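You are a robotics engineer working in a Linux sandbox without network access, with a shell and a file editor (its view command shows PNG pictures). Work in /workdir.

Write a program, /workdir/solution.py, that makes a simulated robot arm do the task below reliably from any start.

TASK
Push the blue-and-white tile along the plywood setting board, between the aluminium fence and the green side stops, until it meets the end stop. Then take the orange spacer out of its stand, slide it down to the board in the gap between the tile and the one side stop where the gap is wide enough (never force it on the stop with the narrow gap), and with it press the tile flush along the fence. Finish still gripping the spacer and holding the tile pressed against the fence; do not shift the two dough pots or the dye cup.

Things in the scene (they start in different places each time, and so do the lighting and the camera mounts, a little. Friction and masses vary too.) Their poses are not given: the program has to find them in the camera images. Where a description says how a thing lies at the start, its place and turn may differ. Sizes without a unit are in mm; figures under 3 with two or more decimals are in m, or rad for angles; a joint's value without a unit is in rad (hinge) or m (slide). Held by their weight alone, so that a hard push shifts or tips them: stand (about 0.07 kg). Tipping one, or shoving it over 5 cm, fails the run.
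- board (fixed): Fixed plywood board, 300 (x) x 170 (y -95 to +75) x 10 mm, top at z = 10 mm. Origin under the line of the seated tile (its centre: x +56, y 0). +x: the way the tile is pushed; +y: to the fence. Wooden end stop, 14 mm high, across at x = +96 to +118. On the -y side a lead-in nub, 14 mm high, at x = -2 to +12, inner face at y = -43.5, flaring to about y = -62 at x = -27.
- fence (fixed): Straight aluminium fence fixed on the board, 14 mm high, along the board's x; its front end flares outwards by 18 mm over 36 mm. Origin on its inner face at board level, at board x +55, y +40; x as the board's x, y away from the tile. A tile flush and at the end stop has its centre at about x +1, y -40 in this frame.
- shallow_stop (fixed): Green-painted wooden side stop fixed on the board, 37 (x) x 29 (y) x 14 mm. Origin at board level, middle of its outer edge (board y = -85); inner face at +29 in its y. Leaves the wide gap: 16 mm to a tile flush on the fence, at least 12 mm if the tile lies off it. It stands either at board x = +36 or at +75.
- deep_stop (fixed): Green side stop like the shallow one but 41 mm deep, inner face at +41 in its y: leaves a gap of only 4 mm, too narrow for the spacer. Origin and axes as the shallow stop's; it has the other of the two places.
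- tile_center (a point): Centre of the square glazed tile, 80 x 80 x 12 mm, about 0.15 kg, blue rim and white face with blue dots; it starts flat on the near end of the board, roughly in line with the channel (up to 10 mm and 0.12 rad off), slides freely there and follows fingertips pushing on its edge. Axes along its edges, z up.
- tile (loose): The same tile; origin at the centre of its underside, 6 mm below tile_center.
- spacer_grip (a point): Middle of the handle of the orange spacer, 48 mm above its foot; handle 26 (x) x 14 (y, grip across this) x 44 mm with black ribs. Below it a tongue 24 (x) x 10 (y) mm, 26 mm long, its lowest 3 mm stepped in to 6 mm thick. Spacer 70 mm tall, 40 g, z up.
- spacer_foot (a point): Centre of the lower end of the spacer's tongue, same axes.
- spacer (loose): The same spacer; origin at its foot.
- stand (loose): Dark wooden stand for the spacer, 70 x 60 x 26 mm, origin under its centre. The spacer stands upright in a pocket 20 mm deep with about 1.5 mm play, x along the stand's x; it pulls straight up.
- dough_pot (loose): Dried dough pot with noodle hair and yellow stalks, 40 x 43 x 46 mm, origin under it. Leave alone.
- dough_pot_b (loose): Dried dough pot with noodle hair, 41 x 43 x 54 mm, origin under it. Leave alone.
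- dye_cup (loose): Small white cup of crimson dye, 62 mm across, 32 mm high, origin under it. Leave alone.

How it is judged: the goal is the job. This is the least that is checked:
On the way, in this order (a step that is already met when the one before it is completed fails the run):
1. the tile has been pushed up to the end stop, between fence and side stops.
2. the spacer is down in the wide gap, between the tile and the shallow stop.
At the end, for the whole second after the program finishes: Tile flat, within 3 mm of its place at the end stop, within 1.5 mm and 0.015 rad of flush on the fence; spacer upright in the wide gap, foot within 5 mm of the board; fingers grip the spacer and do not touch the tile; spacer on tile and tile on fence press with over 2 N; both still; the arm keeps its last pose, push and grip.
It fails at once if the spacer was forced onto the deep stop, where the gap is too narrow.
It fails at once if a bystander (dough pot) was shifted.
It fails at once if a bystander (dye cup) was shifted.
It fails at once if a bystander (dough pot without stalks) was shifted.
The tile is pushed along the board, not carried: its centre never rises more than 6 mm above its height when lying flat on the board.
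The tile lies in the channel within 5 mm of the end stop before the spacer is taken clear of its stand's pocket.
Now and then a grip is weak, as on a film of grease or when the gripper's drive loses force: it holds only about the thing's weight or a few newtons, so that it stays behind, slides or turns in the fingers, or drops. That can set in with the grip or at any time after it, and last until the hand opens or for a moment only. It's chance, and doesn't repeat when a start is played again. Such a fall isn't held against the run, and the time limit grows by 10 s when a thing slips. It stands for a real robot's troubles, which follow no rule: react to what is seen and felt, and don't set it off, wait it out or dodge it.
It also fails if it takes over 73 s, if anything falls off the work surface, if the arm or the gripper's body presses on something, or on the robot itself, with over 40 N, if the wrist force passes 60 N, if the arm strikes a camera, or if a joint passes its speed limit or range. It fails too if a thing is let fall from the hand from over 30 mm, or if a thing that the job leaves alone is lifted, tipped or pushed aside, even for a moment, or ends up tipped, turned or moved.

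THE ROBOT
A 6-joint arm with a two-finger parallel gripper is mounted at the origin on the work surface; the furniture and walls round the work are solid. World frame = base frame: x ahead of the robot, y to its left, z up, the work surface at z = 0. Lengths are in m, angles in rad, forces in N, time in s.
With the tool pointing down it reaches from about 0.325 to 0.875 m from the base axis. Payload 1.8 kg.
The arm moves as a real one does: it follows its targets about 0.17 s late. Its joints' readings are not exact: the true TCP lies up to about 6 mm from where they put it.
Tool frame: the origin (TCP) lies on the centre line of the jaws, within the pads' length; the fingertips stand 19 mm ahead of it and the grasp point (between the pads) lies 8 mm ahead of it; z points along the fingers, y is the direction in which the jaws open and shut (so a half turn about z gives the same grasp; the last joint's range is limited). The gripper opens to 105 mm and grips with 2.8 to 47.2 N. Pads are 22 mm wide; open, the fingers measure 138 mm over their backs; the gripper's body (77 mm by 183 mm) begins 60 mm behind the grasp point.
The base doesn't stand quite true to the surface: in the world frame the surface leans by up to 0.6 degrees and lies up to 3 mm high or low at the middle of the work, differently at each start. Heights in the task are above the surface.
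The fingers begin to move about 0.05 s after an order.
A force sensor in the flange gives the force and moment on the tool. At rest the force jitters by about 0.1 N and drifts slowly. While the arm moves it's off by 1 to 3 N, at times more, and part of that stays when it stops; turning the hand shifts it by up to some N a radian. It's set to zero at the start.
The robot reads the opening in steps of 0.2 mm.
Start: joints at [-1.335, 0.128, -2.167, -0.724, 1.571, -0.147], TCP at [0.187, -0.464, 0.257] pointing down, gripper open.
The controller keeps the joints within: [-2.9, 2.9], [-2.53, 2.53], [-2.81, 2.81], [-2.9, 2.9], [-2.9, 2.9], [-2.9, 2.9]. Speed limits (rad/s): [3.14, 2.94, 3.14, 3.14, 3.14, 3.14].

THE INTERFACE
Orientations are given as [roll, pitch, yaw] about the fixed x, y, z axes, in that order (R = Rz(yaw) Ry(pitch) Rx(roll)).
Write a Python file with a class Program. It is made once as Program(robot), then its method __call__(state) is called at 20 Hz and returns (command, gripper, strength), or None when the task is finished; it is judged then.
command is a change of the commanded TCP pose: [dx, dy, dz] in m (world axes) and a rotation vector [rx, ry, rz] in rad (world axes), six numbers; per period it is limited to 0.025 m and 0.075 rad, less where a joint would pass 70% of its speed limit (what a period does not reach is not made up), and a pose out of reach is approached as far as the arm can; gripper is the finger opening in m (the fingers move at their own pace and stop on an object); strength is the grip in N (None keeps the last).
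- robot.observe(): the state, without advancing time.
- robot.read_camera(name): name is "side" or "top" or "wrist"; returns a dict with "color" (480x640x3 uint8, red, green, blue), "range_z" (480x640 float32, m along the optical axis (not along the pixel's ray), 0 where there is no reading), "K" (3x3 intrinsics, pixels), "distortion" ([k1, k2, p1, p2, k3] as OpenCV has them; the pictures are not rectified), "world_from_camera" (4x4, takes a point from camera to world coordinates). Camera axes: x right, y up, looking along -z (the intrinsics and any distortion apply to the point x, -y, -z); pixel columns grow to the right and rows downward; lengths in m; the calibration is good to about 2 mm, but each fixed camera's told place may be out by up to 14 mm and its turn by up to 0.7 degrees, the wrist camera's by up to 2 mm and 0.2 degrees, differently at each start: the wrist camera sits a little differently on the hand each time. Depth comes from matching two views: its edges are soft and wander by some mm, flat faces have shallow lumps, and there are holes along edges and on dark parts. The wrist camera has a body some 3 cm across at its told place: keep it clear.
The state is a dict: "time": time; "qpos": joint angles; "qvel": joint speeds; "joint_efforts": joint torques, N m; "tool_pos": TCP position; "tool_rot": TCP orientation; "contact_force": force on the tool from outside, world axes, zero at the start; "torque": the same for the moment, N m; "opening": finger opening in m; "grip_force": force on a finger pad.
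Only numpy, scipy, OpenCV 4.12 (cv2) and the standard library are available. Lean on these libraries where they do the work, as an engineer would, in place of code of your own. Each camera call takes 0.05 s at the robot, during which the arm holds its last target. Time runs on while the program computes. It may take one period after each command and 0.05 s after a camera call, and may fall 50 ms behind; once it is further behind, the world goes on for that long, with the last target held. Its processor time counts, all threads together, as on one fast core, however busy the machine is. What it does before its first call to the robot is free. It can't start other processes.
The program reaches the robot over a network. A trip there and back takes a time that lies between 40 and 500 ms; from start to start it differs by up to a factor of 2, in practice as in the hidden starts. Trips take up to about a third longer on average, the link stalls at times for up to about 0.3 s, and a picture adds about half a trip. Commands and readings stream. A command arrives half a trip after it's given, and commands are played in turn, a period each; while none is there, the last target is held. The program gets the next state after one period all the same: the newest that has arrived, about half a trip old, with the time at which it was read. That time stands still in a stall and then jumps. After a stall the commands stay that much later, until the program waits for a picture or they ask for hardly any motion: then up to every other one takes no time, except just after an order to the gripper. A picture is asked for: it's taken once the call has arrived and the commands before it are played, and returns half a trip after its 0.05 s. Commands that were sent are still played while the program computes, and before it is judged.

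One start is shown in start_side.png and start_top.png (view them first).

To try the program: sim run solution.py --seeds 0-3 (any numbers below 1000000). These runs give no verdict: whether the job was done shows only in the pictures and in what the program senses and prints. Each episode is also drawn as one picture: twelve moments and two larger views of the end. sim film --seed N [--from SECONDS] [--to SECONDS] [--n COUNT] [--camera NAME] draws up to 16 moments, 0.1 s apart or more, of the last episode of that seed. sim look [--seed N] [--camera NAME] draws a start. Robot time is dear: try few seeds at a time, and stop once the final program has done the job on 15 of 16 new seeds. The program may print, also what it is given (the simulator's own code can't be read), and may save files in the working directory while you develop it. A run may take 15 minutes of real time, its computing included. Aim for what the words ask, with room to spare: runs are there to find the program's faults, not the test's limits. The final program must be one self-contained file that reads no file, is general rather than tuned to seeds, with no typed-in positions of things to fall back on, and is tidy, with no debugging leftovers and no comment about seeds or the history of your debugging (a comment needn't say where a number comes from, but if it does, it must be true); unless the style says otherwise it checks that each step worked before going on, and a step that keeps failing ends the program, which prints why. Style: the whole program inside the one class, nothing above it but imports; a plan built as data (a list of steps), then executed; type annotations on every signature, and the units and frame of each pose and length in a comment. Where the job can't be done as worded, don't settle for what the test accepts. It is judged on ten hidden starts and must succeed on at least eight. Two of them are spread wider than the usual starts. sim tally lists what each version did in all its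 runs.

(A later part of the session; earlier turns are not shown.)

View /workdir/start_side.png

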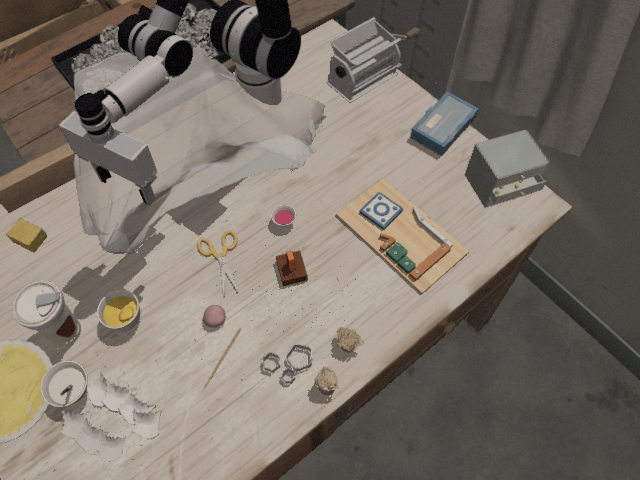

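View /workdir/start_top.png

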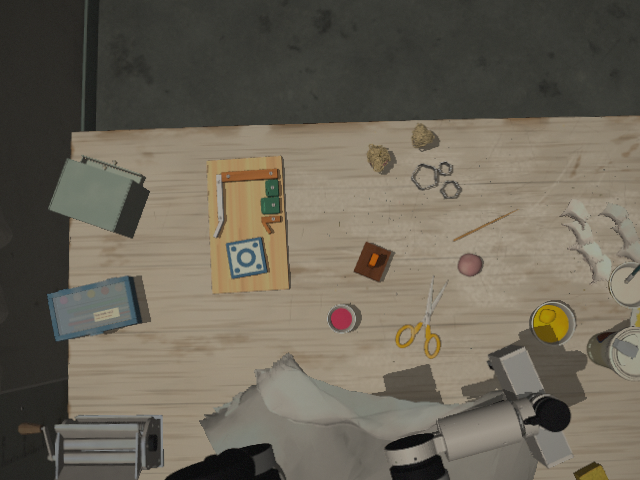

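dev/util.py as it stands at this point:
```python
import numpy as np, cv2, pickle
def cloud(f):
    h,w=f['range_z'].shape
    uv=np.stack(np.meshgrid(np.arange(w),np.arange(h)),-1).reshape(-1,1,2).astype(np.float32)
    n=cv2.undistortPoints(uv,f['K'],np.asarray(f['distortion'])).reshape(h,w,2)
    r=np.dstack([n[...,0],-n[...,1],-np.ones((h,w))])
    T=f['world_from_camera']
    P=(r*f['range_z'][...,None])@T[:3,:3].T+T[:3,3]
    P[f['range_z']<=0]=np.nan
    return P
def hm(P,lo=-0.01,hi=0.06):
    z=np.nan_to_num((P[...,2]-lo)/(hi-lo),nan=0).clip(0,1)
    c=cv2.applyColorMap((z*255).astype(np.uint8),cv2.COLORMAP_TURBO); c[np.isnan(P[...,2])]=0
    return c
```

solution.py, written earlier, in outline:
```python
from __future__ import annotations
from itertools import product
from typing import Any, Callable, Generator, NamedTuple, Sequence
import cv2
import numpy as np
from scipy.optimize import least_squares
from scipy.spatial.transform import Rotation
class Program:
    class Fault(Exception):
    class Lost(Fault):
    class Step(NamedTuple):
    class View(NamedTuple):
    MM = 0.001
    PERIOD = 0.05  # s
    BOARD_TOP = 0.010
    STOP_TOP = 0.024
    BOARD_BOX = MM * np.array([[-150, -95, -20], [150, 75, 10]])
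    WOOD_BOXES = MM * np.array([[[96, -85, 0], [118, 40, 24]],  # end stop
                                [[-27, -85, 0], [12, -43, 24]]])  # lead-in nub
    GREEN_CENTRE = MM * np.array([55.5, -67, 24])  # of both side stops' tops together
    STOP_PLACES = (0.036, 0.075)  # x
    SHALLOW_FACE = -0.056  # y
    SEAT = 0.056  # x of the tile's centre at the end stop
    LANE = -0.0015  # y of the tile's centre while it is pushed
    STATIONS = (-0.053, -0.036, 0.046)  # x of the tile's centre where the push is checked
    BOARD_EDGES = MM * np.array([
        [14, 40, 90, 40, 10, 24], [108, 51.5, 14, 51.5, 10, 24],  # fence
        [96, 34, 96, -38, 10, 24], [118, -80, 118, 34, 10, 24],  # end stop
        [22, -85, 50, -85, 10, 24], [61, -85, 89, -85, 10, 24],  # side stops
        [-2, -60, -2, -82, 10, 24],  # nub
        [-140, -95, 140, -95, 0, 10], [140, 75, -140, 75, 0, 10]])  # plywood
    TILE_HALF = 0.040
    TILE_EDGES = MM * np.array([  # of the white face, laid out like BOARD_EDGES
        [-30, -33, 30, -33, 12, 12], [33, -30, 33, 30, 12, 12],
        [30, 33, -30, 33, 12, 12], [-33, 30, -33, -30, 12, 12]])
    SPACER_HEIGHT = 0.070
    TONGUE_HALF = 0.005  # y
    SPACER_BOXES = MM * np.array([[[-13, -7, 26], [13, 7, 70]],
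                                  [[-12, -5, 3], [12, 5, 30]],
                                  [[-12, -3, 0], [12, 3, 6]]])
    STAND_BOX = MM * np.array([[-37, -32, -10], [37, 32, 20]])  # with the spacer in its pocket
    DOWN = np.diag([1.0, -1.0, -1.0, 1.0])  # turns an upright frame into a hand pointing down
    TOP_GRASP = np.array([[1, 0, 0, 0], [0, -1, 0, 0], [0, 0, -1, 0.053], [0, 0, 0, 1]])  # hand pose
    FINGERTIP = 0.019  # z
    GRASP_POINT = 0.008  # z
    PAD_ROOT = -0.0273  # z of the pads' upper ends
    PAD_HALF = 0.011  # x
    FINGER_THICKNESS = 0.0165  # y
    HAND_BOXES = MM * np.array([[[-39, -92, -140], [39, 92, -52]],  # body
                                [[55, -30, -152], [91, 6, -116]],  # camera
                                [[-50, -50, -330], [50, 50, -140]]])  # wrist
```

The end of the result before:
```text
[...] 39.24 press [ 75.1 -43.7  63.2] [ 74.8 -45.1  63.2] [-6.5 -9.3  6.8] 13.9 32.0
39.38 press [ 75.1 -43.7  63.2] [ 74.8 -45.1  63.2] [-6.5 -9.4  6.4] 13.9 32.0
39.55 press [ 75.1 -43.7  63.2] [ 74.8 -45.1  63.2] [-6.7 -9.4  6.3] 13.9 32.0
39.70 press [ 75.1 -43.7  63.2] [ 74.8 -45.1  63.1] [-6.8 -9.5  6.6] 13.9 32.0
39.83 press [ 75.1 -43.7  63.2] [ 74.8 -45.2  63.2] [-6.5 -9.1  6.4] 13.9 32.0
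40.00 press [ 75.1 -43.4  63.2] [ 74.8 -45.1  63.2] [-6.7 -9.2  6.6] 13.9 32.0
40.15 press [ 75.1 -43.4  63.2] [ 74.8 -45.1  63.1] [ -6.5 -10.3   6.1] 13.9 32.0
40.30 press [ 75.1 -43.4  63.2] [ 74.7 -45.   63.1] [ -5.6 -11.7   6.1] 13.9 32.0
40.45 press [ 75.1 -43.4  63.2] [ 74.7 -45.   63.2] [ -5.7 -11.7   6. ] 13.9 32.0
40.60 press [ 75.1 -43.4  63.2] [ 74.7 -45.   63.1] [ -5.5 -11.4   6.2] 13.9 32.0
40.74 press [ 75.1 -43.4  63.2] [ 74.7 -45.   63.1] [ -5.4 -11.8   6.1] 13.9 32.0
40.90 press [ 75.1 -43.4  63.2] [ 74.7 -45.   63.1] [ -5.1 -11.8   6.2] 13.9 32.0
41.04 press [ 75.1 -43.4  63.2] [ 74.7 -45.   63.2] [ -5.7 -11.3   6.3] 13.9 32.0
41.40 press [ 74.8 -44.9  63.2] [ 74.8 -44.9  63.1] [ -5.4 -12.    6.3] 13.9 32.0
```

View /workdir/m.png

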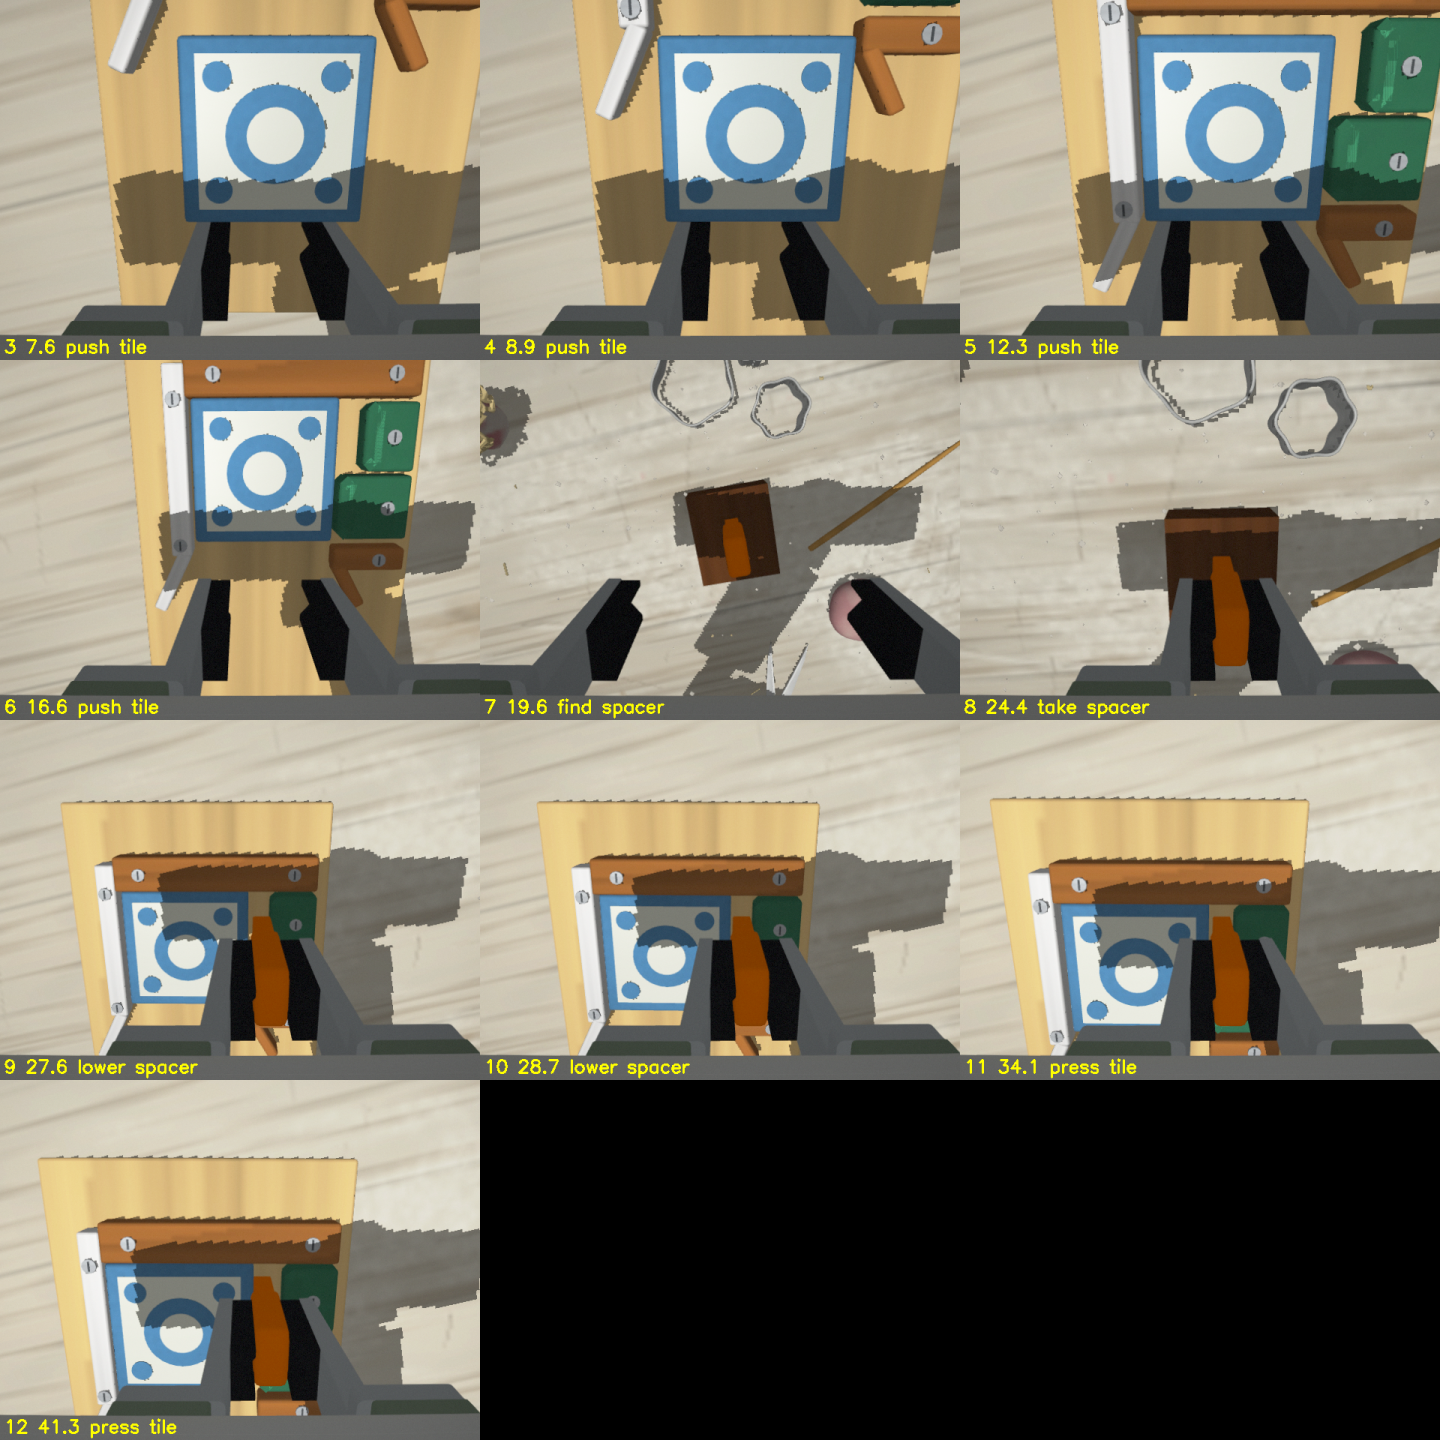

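```bash
cd /workdir; cat > dev/kin.py <<'E'
import pickle,numpy as np
from scipy.spatial.transform import Rotation as Ro
from scipy.optimize import least_squares
np.set_printoptions(suppress=True,precision=4,linewidth=200)
log=pickle.load(open('data/r_62028.pkl','rb'))[1]
q=np.array([l[0]['qpos'] for l in log]);p=np.array([l[0]['tool_pos'] for l in log]);R=Ro.from_euler('xyz',[l[0]['tool_rot'] for l in log])
def rot(a,v): return Ro.from_euler(a,v)
for s5 in(1,-1):
  for ax in 'xz':
    R1=rot('z',q[:,0]);R2=R1*rot('y',q[:,1]);R3=R2*rot('y',-q[:,2]);R4=R3*rot('y',q[:,3]-np.pi/2);R5=R4*rot(ax,s5*(q[:,4]-np.pi/2));R6=R5*rot('z',-q[:,5])*rot('x',np.pi)
    e=(R6.inv()*R).magnitude().max();print(s5,ax,e)
    if e<1e-3:
        cols=[np.tile([0,0,1.],(len(q),1)),R1.apply([1,0,0]),R1.apply([0,1,0]),R2.apply([0,0,1]),R3.apply([0,0,1]),R3.apply([1,0,0]),R4.apply([1,0,0]),R5.apply([0,0,-1])]
        A=np.stack(cols,-1).reshape(-1,len(cols));c=np.linalg.lstsq(A,p.ravel(),rcond=None)[0];print(c,abs(A@c-p.ravel()).max())
print(q.min(0),q.max(0))
E
python3 dev/kin.py
cat > dev/t5.py <<'E'
import sys,glob,time;sys.path[:0]=['dev','.']
from util import *
import solution
from solution import *
np.set_printoptions(suppress=True,linewidth=200,precision=2)
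Program.BOARD_EDGES=np.r_[Program.BOARD_EDGES[:9],np.array([[150,-88,150,68,0,10],[-150,68,-150,-88,0,10]])*.001]
for fn in sorted(glob.glob('data/r_*')):
    pics,log=pickle.load(open(fn,'rb'))
    for f in pics[2:]:
        if f['step'] in('find spacer','take spacer'):continue
        p=Program(None);p.__dict__.update(f['ctx']);p.state=f['state']
        v=p._view('wrist',f,f['world_from_camera']@np.linalg.inv(p.told_mount)@p.mount)
        if f['step'][0]=='i':p.board=p._guess_board(v)
        B=p._fit_board(v,p.board);H=p._heights(v,B);H[H>.03]=np.nan;out=[]
        for e in p.BOARD_EDGES:
            pl,n,ft,tp=p._edge_points(e[None],.003);fa=((p._local(B,v.camera[:3,3])[:2]-pl)*n).sum(1)>0
            o=np.linspace(-.003,.003,121);pr=np.c_[pl,np.where(fa,(ft+tp)/2,tp)][:,None]+o[:,None]*np.pad(n,((0,0),(0,1)))[:,None]
            h=p._sample(v,H,p._apply(B,pr))-((ft+tp)/2)[:,None];st=(h[:,:-1]>0)&(h[:,1:]<=0);r=st.any(1)
            out.append('%5.1f%s'%(np.median(o[st[r].argmax(1)])*1e3,'f' if fa.mean()>.5 else ' ') if r.sum()>3 else '   -  ')
        print(f['step'][:5],' '.join(out))
E
python3 dev/t5.py
```

```text
1 x 1.096411305497245e-15
[0.277  0.     0.0731 0.3937 0.3212 0.     0.2037 0.1972] 5.689893001203927e-16
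1 z 0.01641657701157998
-1 x 0.023216611035035403
-1 z 0.01641657701158021
[-1.3347 -0.0491 -2.6476 -1.9138  1.5708 -0.6459] [ 0.1106  0.8533 -1.8467 -0.7237  1.5824  0.4605]
inspe   0.1f   0.2    0.1f  -0.1   -0.4   -0.4   -0.3   -0.4   -0.6   -0.6   -1.1 
push     -      -      -      -      -      -     0.2f  -1.1   -0.7     -    -0.1 
push     -      -      -      -      -      -    -0.1f  -1.1   -0.7     -      -  
push    0.0f   0.0    0.1f    -    -0.9   -1.0   -1.0   -0.9   -1.1     -      -  
push    0.1f  -0.0     -      -    -0.7   -0.4   -0.0   -0.7   -1.0     -      -  
lower  -0.1f   0.2     -    -0.1f    -    -0.8   -0.8   -0.8   -0.6    0.0f    -  
lower   0.0f   0.3     -    -0.1f    -    -0.8     -    -0.8   -0.8    0.0f    -  
press  -0.2f   0.2     -    -0.1f    -    -0.7     -    -0.7   -0.9    0.0     -  
press    -     0.1     -    -0.1f    -    -0.8     -    -0.7   -0.7    0.0     -  
inspe   0.2f   0.2    0.1f  -0.6   -0.2   -0.4   -0.0   -0.3   -0.4     -    -0.9 
push     -      -      -      -      -      -     0.1f  -1.1   -0.7     -    -0.1 
push     -      -      -      -      -      -    -0.0f  -0.8   -1.1     -      -  
push     -    -0.3    0.1f    -    -0.8   -0.9   -0.7   -1.0   -1.0     -      -  
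push     -    -0.1     -      -    -0.6   -0.4   -0.1   -0.7   -1.1     -      -  
lower    -     0.1     -     0.2   -0.3   -0.5     -    -0.6   -0.7   -0.2     -  
lower    -     0.1     -     0.1   -0.6   -0.7     -    -0.6   -0.7   -0.1     -  
press    -     0.2     -    -0.1   -0.6   -0.7     -    -0.6   -0.8     -      -  
press    -     0.1     -     0.0   -0.7   -0.5     -    -0.5   -0.9     -      -
```

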